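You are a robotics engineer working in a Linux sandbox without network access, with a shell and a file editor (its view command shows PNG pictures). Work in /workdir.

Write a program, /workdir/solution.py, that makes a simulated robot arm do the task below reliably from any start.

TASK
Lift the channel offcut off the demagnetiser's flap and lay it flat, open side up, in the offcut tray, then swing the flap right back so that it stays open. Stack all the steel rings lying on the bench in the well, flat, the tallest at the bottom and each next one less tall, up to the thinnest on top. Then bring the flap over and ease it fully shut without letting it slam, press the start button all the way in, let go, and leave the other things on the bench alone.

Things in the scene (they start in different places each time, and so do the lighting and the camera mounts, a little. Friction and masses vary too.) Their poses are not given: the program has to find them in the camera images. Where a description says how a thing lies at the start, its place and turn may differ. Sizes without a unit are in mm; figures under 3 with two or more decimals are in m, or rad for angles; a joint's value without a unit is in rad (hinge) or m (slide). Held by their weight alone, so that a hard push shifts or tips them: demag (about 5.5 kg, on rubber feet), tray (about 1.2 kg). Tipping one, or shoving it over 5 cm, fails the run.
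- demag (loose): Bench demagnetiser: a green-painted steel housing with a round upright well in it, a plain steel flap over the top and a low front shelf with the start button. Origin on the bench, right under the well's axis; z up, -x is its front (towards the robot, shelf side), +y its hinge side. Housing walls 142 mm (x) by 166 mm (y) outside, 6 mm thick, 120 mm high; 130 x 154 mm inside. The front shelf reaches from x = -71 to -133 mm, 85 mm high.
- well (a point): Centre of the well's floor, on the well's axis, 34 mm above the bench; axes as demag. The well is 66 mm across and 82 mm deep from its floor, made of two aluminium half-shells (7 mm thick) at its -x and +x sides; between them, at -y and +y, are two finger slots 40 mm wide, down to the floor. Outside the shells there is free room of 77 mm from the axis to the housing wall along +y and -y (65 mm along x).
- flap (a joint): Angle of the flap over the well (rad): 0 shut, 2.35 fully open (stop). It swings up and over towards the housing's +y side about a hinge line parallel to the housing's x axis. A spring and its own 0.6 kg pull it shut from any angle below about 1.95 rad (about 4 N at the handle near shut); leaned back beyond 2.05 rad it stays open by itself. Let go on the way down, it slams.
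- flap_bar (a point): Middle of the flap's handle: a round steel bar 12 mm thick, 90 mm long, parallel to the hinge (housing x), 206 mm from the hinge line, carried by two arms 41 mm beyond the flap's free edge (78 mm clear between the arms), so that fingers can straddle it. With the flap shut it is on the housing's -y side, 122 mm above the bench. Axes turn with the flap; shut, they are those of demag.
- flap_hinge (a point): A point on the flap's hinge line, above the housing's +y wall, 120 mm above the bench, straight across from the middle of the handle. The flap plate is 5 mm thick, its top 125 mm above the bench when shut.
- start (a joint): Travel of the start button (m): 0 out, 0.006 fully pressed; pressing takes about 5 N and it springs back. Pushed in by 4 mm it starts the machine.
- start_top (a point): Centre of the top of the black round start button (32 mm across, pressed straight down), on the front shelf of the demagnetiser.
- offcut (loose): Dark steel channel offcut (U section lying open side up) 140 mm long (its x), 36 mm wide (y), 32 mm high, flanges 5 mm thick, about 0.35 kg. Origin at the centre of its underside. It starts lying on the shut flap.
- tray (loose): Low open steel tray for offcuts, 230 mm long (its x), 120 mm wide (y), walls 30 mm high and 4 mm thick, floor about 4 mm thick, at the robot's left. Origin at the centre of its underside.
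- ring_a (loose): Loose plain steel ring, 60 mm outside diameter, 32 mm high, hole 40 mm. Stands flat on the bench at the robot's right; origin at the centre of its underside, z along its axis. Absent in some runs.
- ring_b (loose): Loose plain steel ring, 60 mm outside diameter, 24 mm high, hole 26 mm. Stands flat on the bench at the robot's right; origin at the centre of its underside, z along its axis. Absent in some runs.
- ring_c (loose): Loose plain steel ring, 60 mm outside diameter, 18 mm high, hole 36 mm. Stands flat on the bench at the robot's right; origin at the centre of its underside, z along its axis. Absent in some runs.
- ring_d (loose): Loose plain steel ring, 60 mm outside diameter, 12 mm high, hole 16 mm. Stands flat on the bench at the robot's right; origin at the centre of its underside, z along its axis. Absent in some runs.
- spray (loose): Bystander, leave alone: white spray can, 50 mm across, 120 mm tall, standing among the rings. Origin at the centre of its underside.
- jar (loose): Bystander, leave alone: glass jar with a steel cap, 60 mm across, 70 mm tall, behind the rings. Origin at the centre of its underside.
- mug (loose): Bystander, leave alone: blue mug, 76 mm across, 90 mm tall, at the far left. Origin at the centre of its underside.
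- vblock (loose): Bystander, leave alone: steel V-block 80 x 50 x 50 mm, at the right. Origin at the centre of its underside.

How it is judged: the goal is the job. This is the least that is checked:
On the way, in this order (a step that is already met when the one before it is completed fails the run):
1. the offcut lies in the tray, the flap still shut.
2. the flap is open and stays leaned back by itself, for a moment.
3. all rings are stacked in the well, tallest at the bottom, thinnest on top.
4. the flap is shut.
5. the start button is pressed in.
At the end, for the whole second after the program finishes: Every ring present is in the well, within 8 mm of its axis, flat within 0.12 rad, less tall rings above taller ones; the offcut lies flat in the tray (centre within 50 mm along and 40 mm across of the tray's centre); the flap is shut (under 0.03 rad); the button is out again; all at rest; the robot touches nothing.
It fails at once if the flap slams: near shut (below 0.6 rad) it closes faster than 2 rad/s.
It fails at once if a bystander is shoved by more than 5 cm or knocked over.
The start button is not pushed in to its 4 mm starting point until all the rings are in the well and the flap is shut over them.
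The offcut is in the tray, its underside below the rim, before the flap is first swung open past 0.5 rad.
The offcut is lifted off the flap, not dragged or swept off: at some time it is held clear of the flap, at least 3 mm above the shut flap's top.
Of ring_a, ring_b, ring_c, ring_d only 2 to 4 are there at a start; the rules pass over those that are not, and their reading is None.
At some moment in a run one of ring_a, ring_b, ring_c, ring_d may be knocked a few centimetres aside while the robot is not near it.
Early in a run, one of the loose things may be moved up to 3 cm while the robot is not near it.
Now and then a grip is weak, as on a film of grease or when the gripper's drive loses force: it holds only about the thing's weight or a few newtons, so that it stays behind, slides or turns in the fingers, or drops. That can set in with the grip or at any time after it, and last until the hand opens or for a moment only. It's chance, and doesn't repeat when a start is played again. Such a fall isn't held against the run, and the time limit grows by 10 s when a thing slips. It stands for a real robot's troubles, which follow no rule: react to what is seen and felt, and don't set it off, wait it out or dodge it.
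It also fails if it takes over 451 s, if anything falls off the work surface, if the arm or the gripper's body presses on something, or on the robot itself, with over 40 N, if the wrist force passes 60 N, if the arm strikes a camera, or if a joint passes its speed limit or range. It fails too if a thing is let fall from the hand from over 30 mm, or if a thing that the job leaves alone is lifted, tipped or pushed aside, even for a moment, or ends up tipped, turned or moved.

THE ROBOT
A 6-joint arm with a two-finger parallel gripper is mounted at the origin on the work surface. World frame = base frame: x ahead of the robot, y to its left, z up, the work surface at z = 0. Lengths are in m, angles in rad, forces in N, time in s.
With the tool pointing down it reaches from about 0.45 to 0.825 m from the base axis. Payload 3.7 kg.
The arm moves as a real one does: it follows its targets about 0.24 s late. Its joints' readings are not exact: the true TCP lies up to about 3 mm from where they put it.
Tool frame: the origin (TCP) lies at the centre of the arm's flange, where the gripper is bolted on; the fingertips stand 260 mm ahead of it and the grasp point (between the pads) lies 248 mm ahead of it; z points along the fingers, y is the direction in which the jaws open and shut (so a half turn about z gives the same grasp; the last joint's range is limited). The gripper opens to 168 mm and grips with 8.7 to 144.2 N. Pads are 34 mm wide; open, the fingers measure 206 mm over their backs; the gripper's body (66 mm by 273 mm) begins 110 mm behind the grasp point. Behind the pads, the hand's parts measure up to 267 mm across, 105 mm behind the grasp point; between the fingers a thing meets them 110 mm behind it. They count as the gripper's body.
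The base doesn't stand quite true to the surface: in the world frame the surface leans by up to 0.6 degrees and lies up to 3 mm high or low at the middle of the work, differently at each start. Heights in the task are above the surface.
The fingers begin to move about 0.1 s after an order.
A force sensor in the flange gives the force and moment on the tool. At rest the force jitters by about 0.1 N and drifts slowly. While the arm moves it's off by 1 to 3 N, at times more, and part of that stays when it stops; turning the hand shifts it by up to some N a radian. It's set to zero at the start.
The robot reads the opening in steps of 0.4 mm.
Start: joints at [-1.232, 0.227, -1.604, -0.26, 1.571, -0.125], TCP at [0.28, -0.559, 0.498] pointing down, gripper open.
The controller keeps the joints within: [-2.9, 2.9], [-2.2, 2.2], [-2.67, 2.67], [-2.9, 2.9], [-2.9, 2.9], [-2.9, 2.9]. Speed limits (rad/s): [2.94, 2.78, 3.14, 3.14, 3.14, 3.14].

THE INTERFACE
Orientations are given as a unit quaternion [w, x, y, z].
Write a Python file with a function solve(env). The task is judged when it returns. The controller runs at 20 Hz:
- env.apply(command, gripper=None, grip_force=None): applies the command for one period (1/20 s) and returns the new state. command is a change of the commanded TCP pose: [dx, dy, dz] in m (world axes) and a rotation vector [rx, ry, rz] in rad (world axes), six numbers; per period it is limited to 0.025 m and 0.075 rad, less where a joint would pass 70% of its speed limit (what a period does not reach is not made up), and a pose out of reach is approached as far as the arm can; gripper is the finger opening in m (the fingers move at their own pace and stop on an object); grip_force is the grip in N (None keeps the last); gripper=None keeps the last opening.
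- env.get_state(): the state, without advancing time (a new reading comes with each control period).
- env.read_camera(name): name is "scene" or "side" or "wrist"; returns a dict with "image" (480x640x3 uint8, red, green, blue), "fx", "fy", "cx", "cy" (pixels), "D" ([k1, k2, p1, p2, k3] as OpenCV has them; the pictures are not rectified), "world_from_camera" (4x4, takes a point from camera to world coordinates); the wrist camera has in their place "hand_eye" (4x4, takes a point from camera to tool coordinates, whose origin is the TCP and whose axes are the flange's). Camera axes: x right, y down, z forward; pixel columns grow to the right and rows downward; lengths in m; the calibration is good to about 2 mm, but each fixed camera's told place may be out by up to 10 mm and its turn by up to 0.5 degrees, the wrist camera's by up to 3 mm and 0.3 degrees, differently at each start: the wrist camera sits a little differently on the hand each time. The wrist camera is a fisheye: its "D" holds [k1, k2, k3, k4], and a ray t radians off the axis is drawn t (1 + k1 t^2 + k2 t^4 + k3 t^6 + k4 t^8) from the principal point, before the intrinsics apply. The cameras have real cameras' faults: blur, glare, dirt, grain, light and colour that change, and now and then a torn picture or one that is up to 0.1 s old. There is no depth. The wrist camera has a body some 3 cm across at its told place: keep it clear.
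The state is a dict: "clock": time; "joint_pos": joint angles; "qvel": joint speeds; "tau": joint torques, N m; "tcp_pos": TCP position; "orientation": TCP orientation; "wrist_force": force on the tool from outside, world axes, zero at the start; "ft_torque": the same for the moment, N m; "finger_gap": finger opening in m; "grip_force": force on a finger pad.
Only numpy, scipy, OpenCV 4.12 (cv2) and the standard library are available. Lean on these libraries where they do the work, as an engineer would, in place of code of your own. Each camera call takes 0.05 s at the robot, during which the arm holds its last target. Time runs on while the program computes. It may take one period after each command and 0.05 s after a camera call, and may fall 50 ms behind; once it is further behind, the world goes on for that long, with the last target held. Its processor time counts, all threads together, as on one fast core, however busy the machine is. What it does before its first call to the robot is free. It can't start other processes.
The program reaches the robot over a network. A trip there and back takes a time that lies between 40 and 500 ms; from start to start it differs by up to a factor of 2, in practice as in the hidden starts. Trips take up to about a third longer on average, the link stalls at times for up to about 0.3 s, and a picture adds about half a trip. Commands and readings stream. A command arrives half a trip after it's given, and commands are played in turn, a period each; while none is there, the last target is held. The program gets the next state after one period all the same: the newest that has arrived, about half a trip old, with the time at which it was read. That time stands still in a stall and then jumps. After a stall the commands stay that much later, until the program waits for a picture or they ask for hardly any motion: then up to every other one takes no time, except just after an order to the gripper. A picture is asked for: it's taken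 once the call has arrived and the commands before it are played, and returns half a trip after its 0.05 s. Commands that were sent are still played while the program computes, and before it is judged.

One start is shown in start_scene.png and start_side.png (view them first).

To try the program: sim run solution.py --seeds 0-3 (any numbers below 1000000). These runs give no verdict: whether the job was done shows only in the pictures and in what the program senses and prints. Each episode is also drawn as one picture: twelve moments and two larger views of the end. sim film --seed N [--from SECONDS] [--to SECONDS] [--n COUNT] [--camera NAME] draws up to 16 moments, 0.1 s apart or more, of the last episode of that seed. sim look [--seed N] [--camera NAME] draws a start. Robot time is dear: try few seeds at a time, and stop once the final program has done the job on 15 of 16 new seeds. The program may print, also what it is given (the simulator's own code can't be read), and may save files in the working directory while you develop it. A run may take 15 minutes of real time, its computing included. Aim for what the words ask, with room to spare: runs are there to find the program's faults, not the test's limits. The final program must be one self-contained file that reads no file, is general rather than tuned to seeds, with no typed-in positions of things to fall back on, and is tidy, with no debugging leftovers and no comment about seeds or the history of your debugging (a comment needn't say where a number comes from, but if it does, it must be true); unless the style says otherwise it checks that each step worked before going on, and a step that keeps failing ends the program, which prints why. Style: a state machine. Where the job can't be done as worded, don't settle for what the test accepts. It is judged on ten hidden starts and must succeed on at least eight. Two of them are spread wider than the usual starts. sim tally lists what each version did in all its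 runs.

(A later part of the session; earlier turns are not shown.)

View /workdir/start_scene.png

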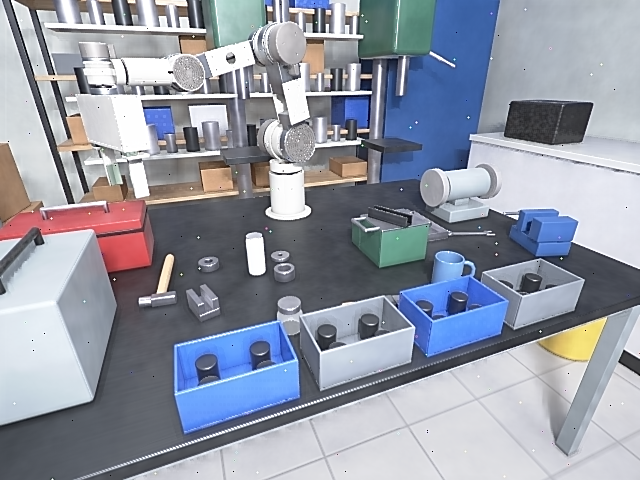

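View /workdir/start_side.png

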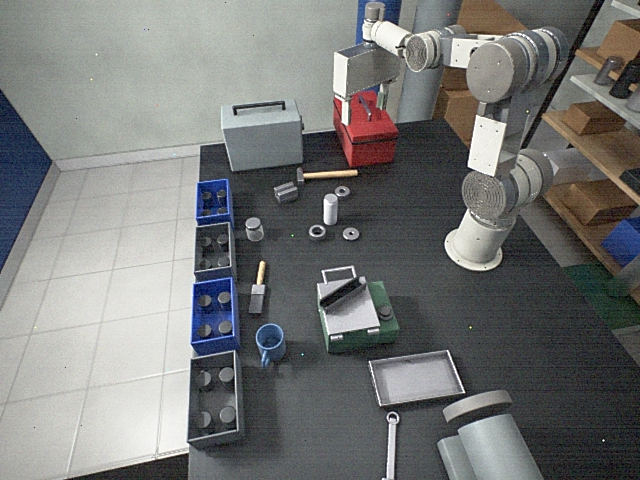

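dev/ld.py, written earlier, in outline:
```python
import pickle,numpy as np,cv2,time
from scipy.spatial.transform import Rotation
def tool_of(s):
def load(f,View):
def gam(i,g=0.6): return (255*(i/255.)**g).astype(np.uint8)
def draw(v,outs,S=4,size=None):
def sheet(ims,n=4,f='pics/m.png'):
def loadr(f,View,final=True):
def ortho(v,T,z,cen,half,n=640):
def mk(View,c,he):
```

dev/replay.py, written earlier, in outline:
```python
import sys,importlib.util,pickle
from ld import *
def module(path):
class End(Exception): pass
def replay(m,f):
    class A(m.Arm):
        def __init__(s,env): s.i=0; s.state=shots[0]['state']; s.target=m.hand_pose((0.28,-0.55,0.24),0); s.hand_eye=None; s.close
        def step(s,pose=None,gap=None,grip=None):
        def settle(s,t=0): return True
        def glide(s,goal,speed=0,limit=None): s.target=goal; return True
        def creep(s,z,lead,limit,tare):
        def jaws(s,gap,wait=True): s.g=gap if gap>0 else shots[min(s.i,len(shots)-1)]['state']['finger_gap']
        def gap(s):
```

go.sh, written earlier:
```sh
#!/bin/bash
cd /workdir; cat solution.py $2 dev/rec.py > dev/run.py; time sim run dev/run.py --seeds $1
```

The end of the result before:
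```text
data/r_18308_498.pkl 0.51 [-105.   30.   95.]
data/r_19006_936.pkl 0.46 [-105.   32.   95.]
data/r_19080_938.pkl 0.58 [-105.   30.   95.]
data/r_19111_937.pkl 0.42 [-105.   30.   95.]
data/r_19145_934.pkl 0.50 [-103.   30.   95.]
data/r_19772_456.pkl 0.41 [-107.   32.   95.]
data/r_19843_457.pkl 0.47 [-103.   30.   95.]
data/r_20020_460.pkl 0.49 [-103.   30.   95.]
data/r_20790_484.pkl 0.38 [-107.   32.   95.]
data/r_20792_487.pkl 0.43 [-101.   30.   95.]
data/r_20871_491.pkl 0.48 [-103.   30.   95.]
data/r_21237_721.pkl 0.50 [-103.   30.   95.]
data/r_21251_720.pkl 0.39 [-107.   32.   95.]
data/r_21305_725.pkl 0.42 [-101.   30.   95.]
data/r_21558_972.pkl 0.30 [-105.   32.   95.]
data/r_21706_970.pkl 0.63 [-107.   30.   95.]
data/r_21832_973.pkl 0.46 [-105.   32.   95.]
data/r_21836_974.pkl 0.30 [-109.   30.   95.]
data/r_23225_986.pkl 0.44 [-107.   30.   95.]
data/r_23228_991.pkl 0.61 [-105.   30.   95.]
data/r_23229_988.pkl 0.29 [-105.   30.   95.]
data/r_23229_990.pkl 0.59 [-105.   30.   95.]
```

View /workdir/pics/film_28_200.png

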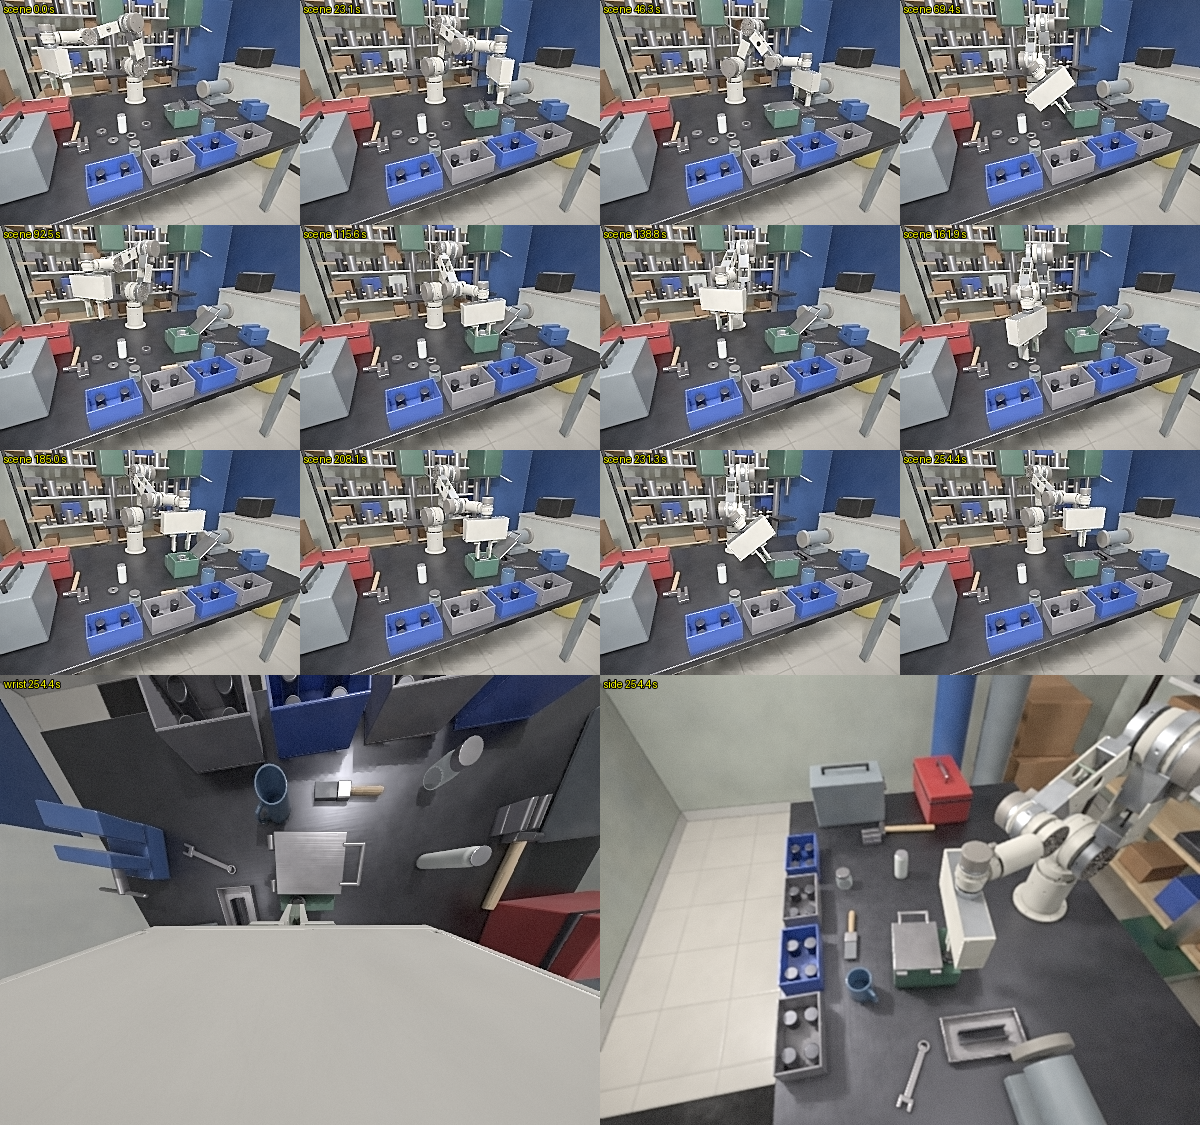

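```bash
cd /workdir && md5sum solution.py; time sim run solution.py --seeds 122,204-206
```

```text
6d55a04465e9b122f7eec21a1127ec52  solution.py
seed 122: ran (242.33 s, 3.92 s of it while the program computed)
  peaks (forces smoothed over 0.04 s; joint_speed as a share of its limit): {'wrist_N': 17.86, 'joint_speed': 0.5}
  printed:
    Done: ring_a, ring_c, ring_d stacked, flap shut, start button pressed
seed 204: stopped at 95.90 s: the force at the wrist passed 60 N (95.9 s, 3.57 s of it while the program computed)
  peaks (forces smoothed over 0.04 s; joint_speed as a share of its limit): {'wrist_N': 61.69, 'joint_speed': 0.43}
seed 205: ran (247.45 s, 3.82 s of it while the program computed)
  peaks (forces smoothed over 0.04 s; joint_speed as a share of its limit): {'wrist_N': 16.95, 'joint_speed': 0.45}
  printed:
    Done: ring_b, ring_c, ring_d stacked, flap shut, start button pressed
seed 206: ran (206.91 s, 3.63 s of it while the program computed)
  peaks (forces smoothed over 0.04 s; joint_speed as a share of its limit): {'wrist_N': 17.89, 'joint_speed': 0.46}
  printed:
    Done: ring_a, ring_b stacked, flap shut, start button pressed
seed 122 drawn, picture: /workdir/pics/film_36_122.png
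seed 204 drawn, picture: /workdir/pics/film_36_204.png
seed 205 drawn, picture: /workdir/pics/film_36_205.png
seed 206 drawn, picture: /workdir/pics/film_36_206.png
4 run

real	10m46.546s
user	0m0.029s
sys	0m0.017s
```

```bash
cd /workdir && sim film --seed 204 --from 90 --to 96 --n 8 --camera wrist; sim film --seed 204 --from 90 --to 96 --n 8 --camera side
```

View /workdir/pics/film_36_204.png

```text
picture: /workdir/pics/part_2_204.png
picture: /workdir/pics/part_3_204.png
```

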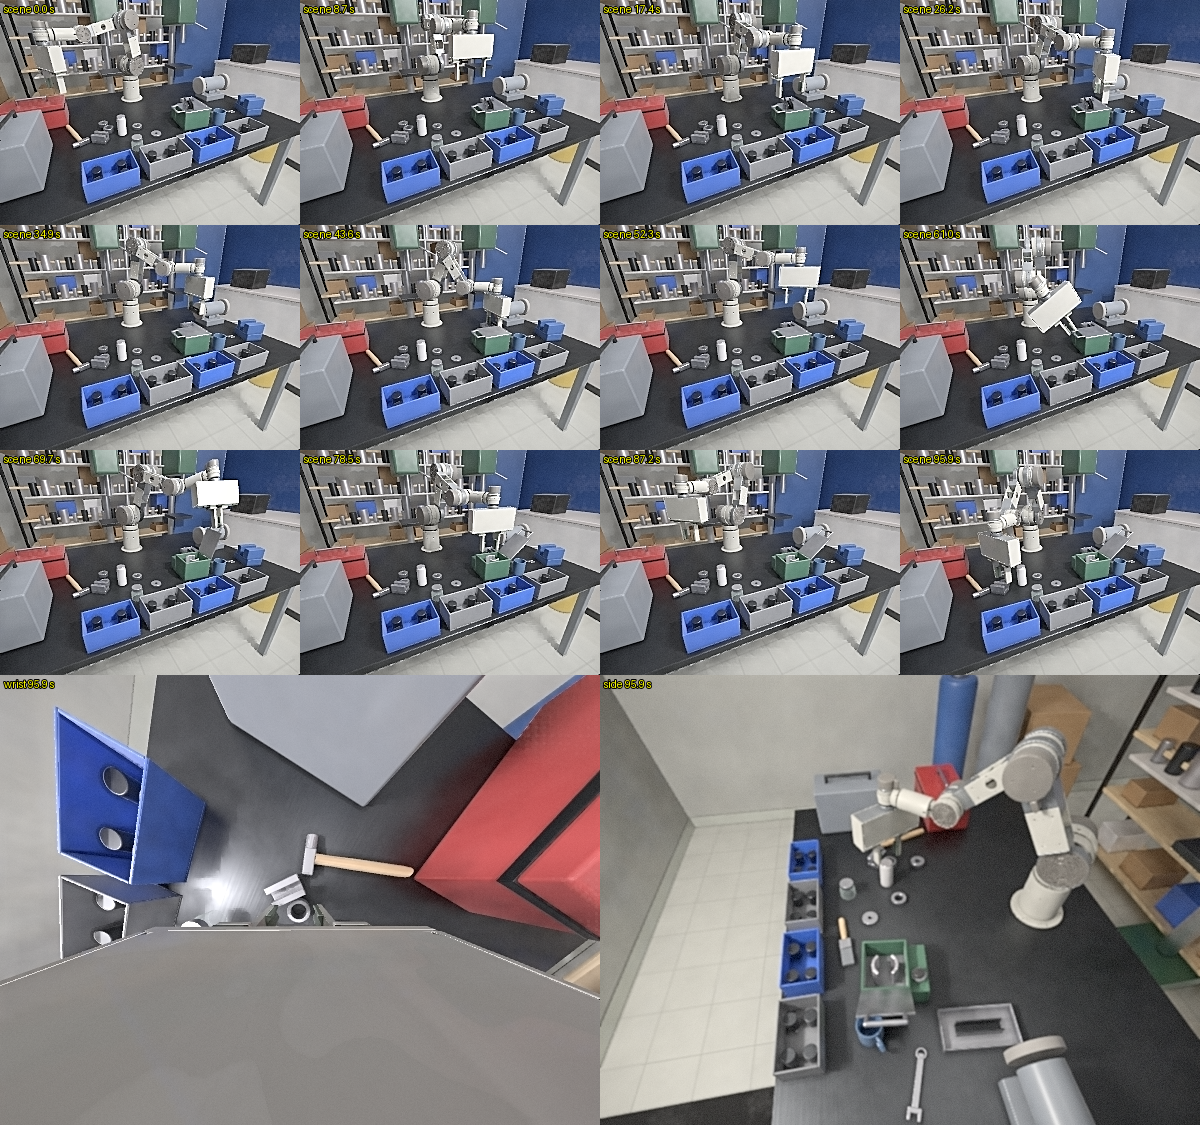

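View /workdir/pics/part_2_204.png

View /workdir/pics/part_3_204.png

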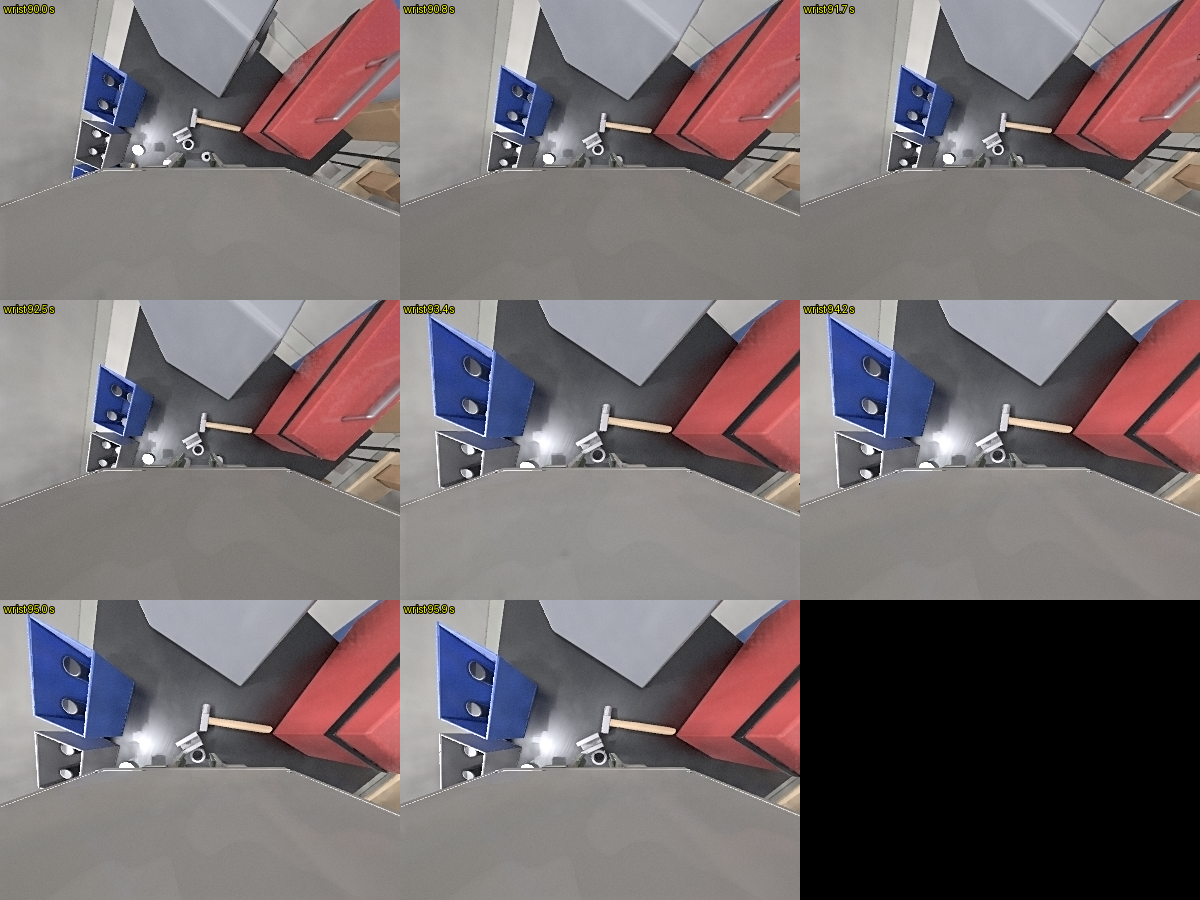

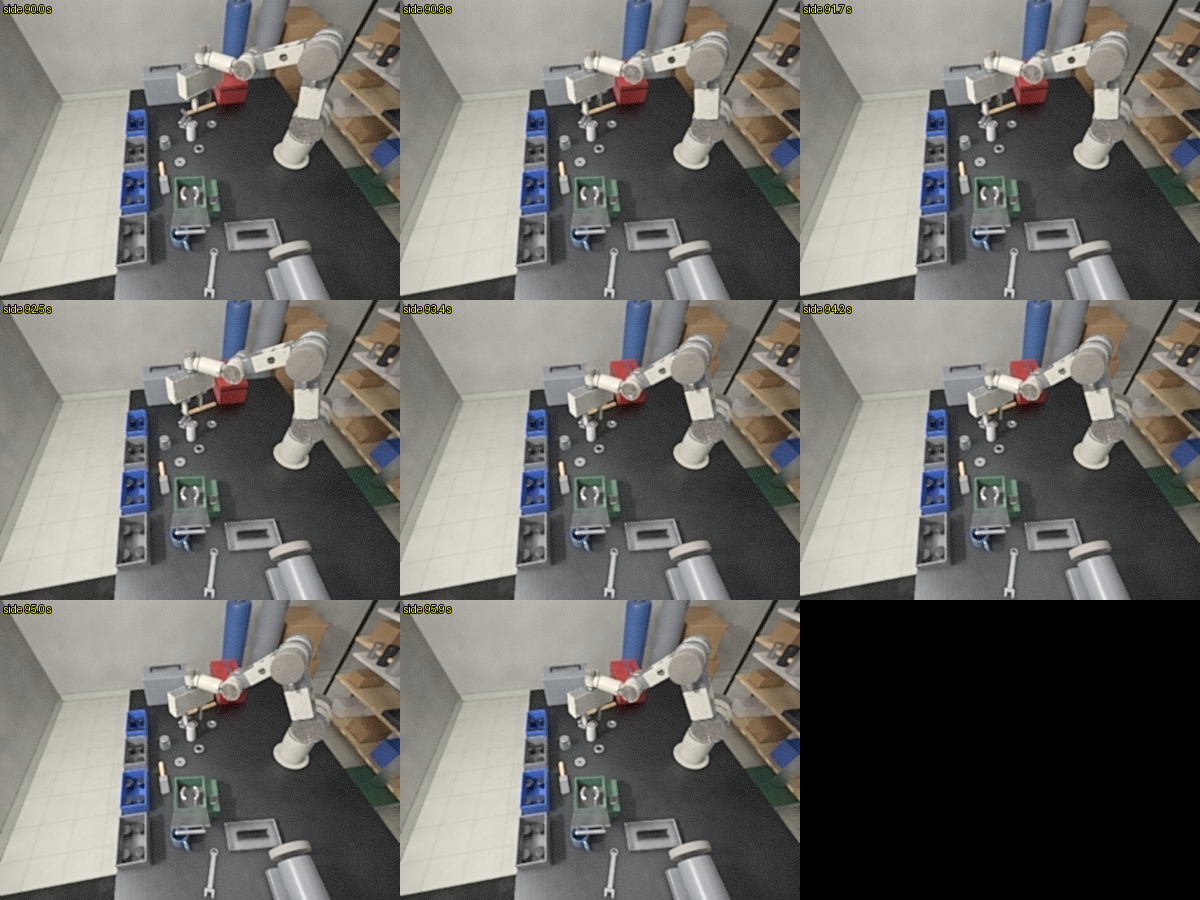

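```bash
cd /workdir && cat > dev/short2.py <<'E'


Job.grasp_offcut = Job.find_offcut = lambda self: (self.arm.rise_to(0.25), State.FIND_RINGS)[1]
Job.grasp_ring = lambda self: (print("yaw", self.yaw, self.ring, self.rings[self.ring][:3, 3]), State.DONE)[1]
E
dev/go.sh 204,302,303,304 dev/short2.py 2>&1 | grep -v "^ *[0-9.]* [A-Z_]*$" | grep -v "match\|calib\|offcut"
```

```text
seed 204: ran (40.34 s, 3.21 s of it while the program computed)
  peaks (forces smoothed over 0.04 s; joint_speed as a share of its limit): {'wrist_N': 3.15, 'joint_speed': 0.47}
  printed:
       spot 0.962 ['a 0.30 25.9', 'b 0.44 20.9', 'c 0.82 17.9', 'd 0.40 14.9'] [ 0.542  -0.128   0.0328]
       spot 0.961 ['a 0.09 31.1', 'b 0.38 21.2', 'c 0.43 16.0', 'd 0.83 12.5'] [ 0.668  -0.052   0.0328]
       spot 0.955 ['a 0.28 26.4', 'b 0.84 22.0', 'c 0.47 20.3', 'd 0.37 14.4'] [ 0.422  -0.322   0.0328]
       spot 0.892 ['a 0.77 30.7', 'b 0.35 27.3', 'c 0.35 23.8', 'd 0.24 12.2'] [ 0.546  -0.334   0.0328]
       spot 0.467 ['a 0.18 31.5', 'b 0.33 23.1', 'c 0.22 18.5', 'd 0.24 13.1'] [ 0.612  -0.358   0.0328]
       spot 0.431 ['a 0.15 31.8', 'b 0.13 24.6', 'c 0.17 18.0', 'd 0.12 11.9'] [0.738  0.162  0.0328]
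       bystander 0.819 [ 0.576  -0.232   0.1208]
       bystander 0.838 [ 0.742  -0.196   0.0708]
       ring ring_b 0.094 0.093 [ 0.0135 -0.0694  0.    ]
       ring ring_a 0.797 0.9 [0.0004 0.0011 0.    ]
    yaw -1.0999999999999988 ring_a [ 0.5482 -0.333   0.0315]
    Done:  stacked, flap shut, start button pressed
    saved data/r_24100_231.pkl cpu 8.6 wall apply 59 cam 19 (9)
seed 302: ran (42.65 s, 2.64 s of it while the program computed)
  peaks (forces smoothed over 0.04 s; joint_speed as a share of its limit): {'wrist_N': 2.81, 'joint_speed': 0.48}
  printed:
       spot 0.956 ['a 0.26 28.5', 'b 0.41 21.9', 'c 0.89 16.1', 'd 0.48 15.1'] [ 0.386  -0.248   0.0305]
       spot 0.688 ['a 0.59 31.3', 'b 0.36 27.4', 'c 0.29 23.9', 'd 0.22 13.2'] [ 0.724  -0.13    0.0305]
       spot 0.38 ['a 0.22 31.2', 'b 0.35 24.0', 'c 0.30 18.5', 'd 0.28 13.9'] [0.816  0.002  0.0305]
       bystander 0.731 [ 0.47   -0.284   0.1185]
       bystander 0.765 [ 0.696  -0.298   0.0685]
       ring ring_a 0.977 1.0 [-0.0022  0.0019  0.    ]
    yaw 0.10000000000000231 ring_a [ 0.7212 -0.1291  0.0298]
    Done:  stacked, flap shut, start button pressed
    saved data/r_24105_236.pkl cpu 7.5 wall apply 62 cam 22 (9)
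seed 303: ran (39.13 s, 2.77 s of it while the program computed)
  peaks (forces smoothed over 0.04 s; joint_speed as a share of its limit): {'wrist_N': 1.92, 'joint_speed': 0.46}
  printed:
       spot 0.952 ['a 0.30 31.3', 'b 0.90 24.4', 'c 0.40 20.9', 'd 0.37 14.8'] [ 0.404  -0.402   0.0275]
       spot 0.867 ['a 0.23 30.8', 'b 0.29 19.7', 'c 0.43 15.1', 'd 0.78 13.2'] [ 0.474  -0.152   0.0275]
       spot 0.855 ['a 0.71 33.6', 'b 0.35 25.3', 'c 0.26 20.6', 'd 0.24 11.6'] [ 0.6    -0.244   0.0275]
       spot 0.839 ['a 0.36 29.1', 'b 0.47 22.7', 'c 0.68 18.7', 'd 0.32 12.3'] [ 0.712  -0.068   0.0275]
       spot 0.393 ['a 0.23 32.4', 'b 0.19 23.9', 'c 0.17 19.5', 'd 0.25 11.4'] [0.79   0.11   0.0275]
       bystander 0.789 [ 0.402  -0.204   0.1155]
       bystander 0.667 [ 0.776  -0.212   0.0655]
       ring ring_d 0.092 0.107 [0.0454 0.048  0.    ]
       ring ring_a 0.982 1.0 [-0.0012  0.0021  0.    ]
    yaw 0.4000000000000026 ring_a [ 0.598  -0.2413  0.0291]
    Done:  stacked, flap shut, start button pressed
    saved data/r_24098_233.pkl cpu 7.6 wall apply 56 cam 20 (9)
seed 304: ran (41.62 s, 2.8 s of it while the program computed)
  peaks (forces smoothed over 0.04 s; joint_speed as a share of its limit): {'wrist_N': 2.93, 'joint_speed': 0.48}
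  printed:
       spot 0.92 ['a 0.78 29.6', 'b 0.46 27.1', 'c 0.43 25.4', 'd 0.27 12.2'] [ 0.524  -0.104   0.0339]
       spot 0.91 ['a 0.27 29.6', 'b 0.38 21.4', 'c 0.81 14.8', 'd 0.51 13.5'] [ 0.51   -0.242   0.0339]
       spot 0.883 ['a 0.19 32.5', 'b 0.26 21.5', 'c 0.27 13.6', 'd 0.79 7.4'] [ 0.428  -0.412   0.0339]
       spot 0.748 ['a 0.27 30.6', 'b 0.69 20.0', 'c 0.44 18.5', 'd 0.46 15.1'] [ 0.602  -0.386   0.0339]
       spot 0.423 ['a 0.11 32.1', 'b 0.21 23.5', 'c 0.22 17.2', 'd 0.13 12.1'] [0.628  0.132  0.0339]
       bystander 0.778 [ 0.58   -0.274   0.1219]
       bystander 0.757 [ 0.76   -0.18    0.0719]
       ring ring_a 0.973 0.95 [-0.0013  0.001   0.    ]
       ring ring_c 0.094 0.232 [ 0.0524 -0.0215  0.    ]
    yaw 0.8000000000000029 ring_a [ 0.5231 -0.1025  0.0315]
    Done:  stacked, flap shut, start button pressed
    saved data/r_24104_234.pkl cpu 7.9 wall apply 61 cam 21 (9)
seed 204 drawn, picture: /workdir/pics/film_40_204.png
seed 302 drawn, picture: /workdir/pics/film_40_302.png
seed 303 drawn, picture: /workdir/pics/film_40_303.png
seed 304 drawn, picture: /workdir/pics/film_40_304.png
4 run

real	1m43.122s
user	0m0.061s
sys	0m0.023s
```

```bash
cd /workdir && cat > dev/t80.py <<'E'
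from ld import *
import replay
m=replay.module('dev/sol_traced.py'); m.trace=lambda *a:None
ims=[]
for f in ['r_24100_231','r_24105_236','r_24098_233','r_24104_234']:
    V=loadr(f'data/{f}.pkl',m.View)
    X,Y=np.meshgrid(np.linspace(.88,.28,480),np.linspace(.0,-.7,560),indexing='ij'); P=np.stack([X,Y,X*0+.05],-1)
    for v in V[5:9]: ims.append(gam(v.sample(v.colour[:,:,::-1].copy(),v.project(P)),.6))
    print([v.position.round(3) for v in V[5:9]])
sheet(ims,4)
E
python3 dev/t80.py
```

View /workdir/pics/m.png

```text
[array([ 0.55 , -0.053,  0.441]), array([ 0.489, -0.259,  0.441]), array([ 0.354, -0.425,  0.441]), array([ 0.577, -0.412,  0.372])]
[array([ 0.553, -0.053,  0.44 ]), array([ 0.491, -0.259,  0.44 ]), array([ 0.356, -0.426,  0.44 ]), array([ 0.809, -0.131,  0.369])]
[array([ 0.549, -0.052,  0.44 ]), array([ 0.488, -0.256,  0.44 ]), array([ 0.354, -0.423,  0.44 ]), array([ 0.677, -0.218,  0.366])]
[array([ 0.548, -0.054,  0.441]), array([ 0.486, -0.258,  0.441]), array([ 0.352, -0.423,  0.441]), array([ 0.587, -0.053,  0.373])]
```

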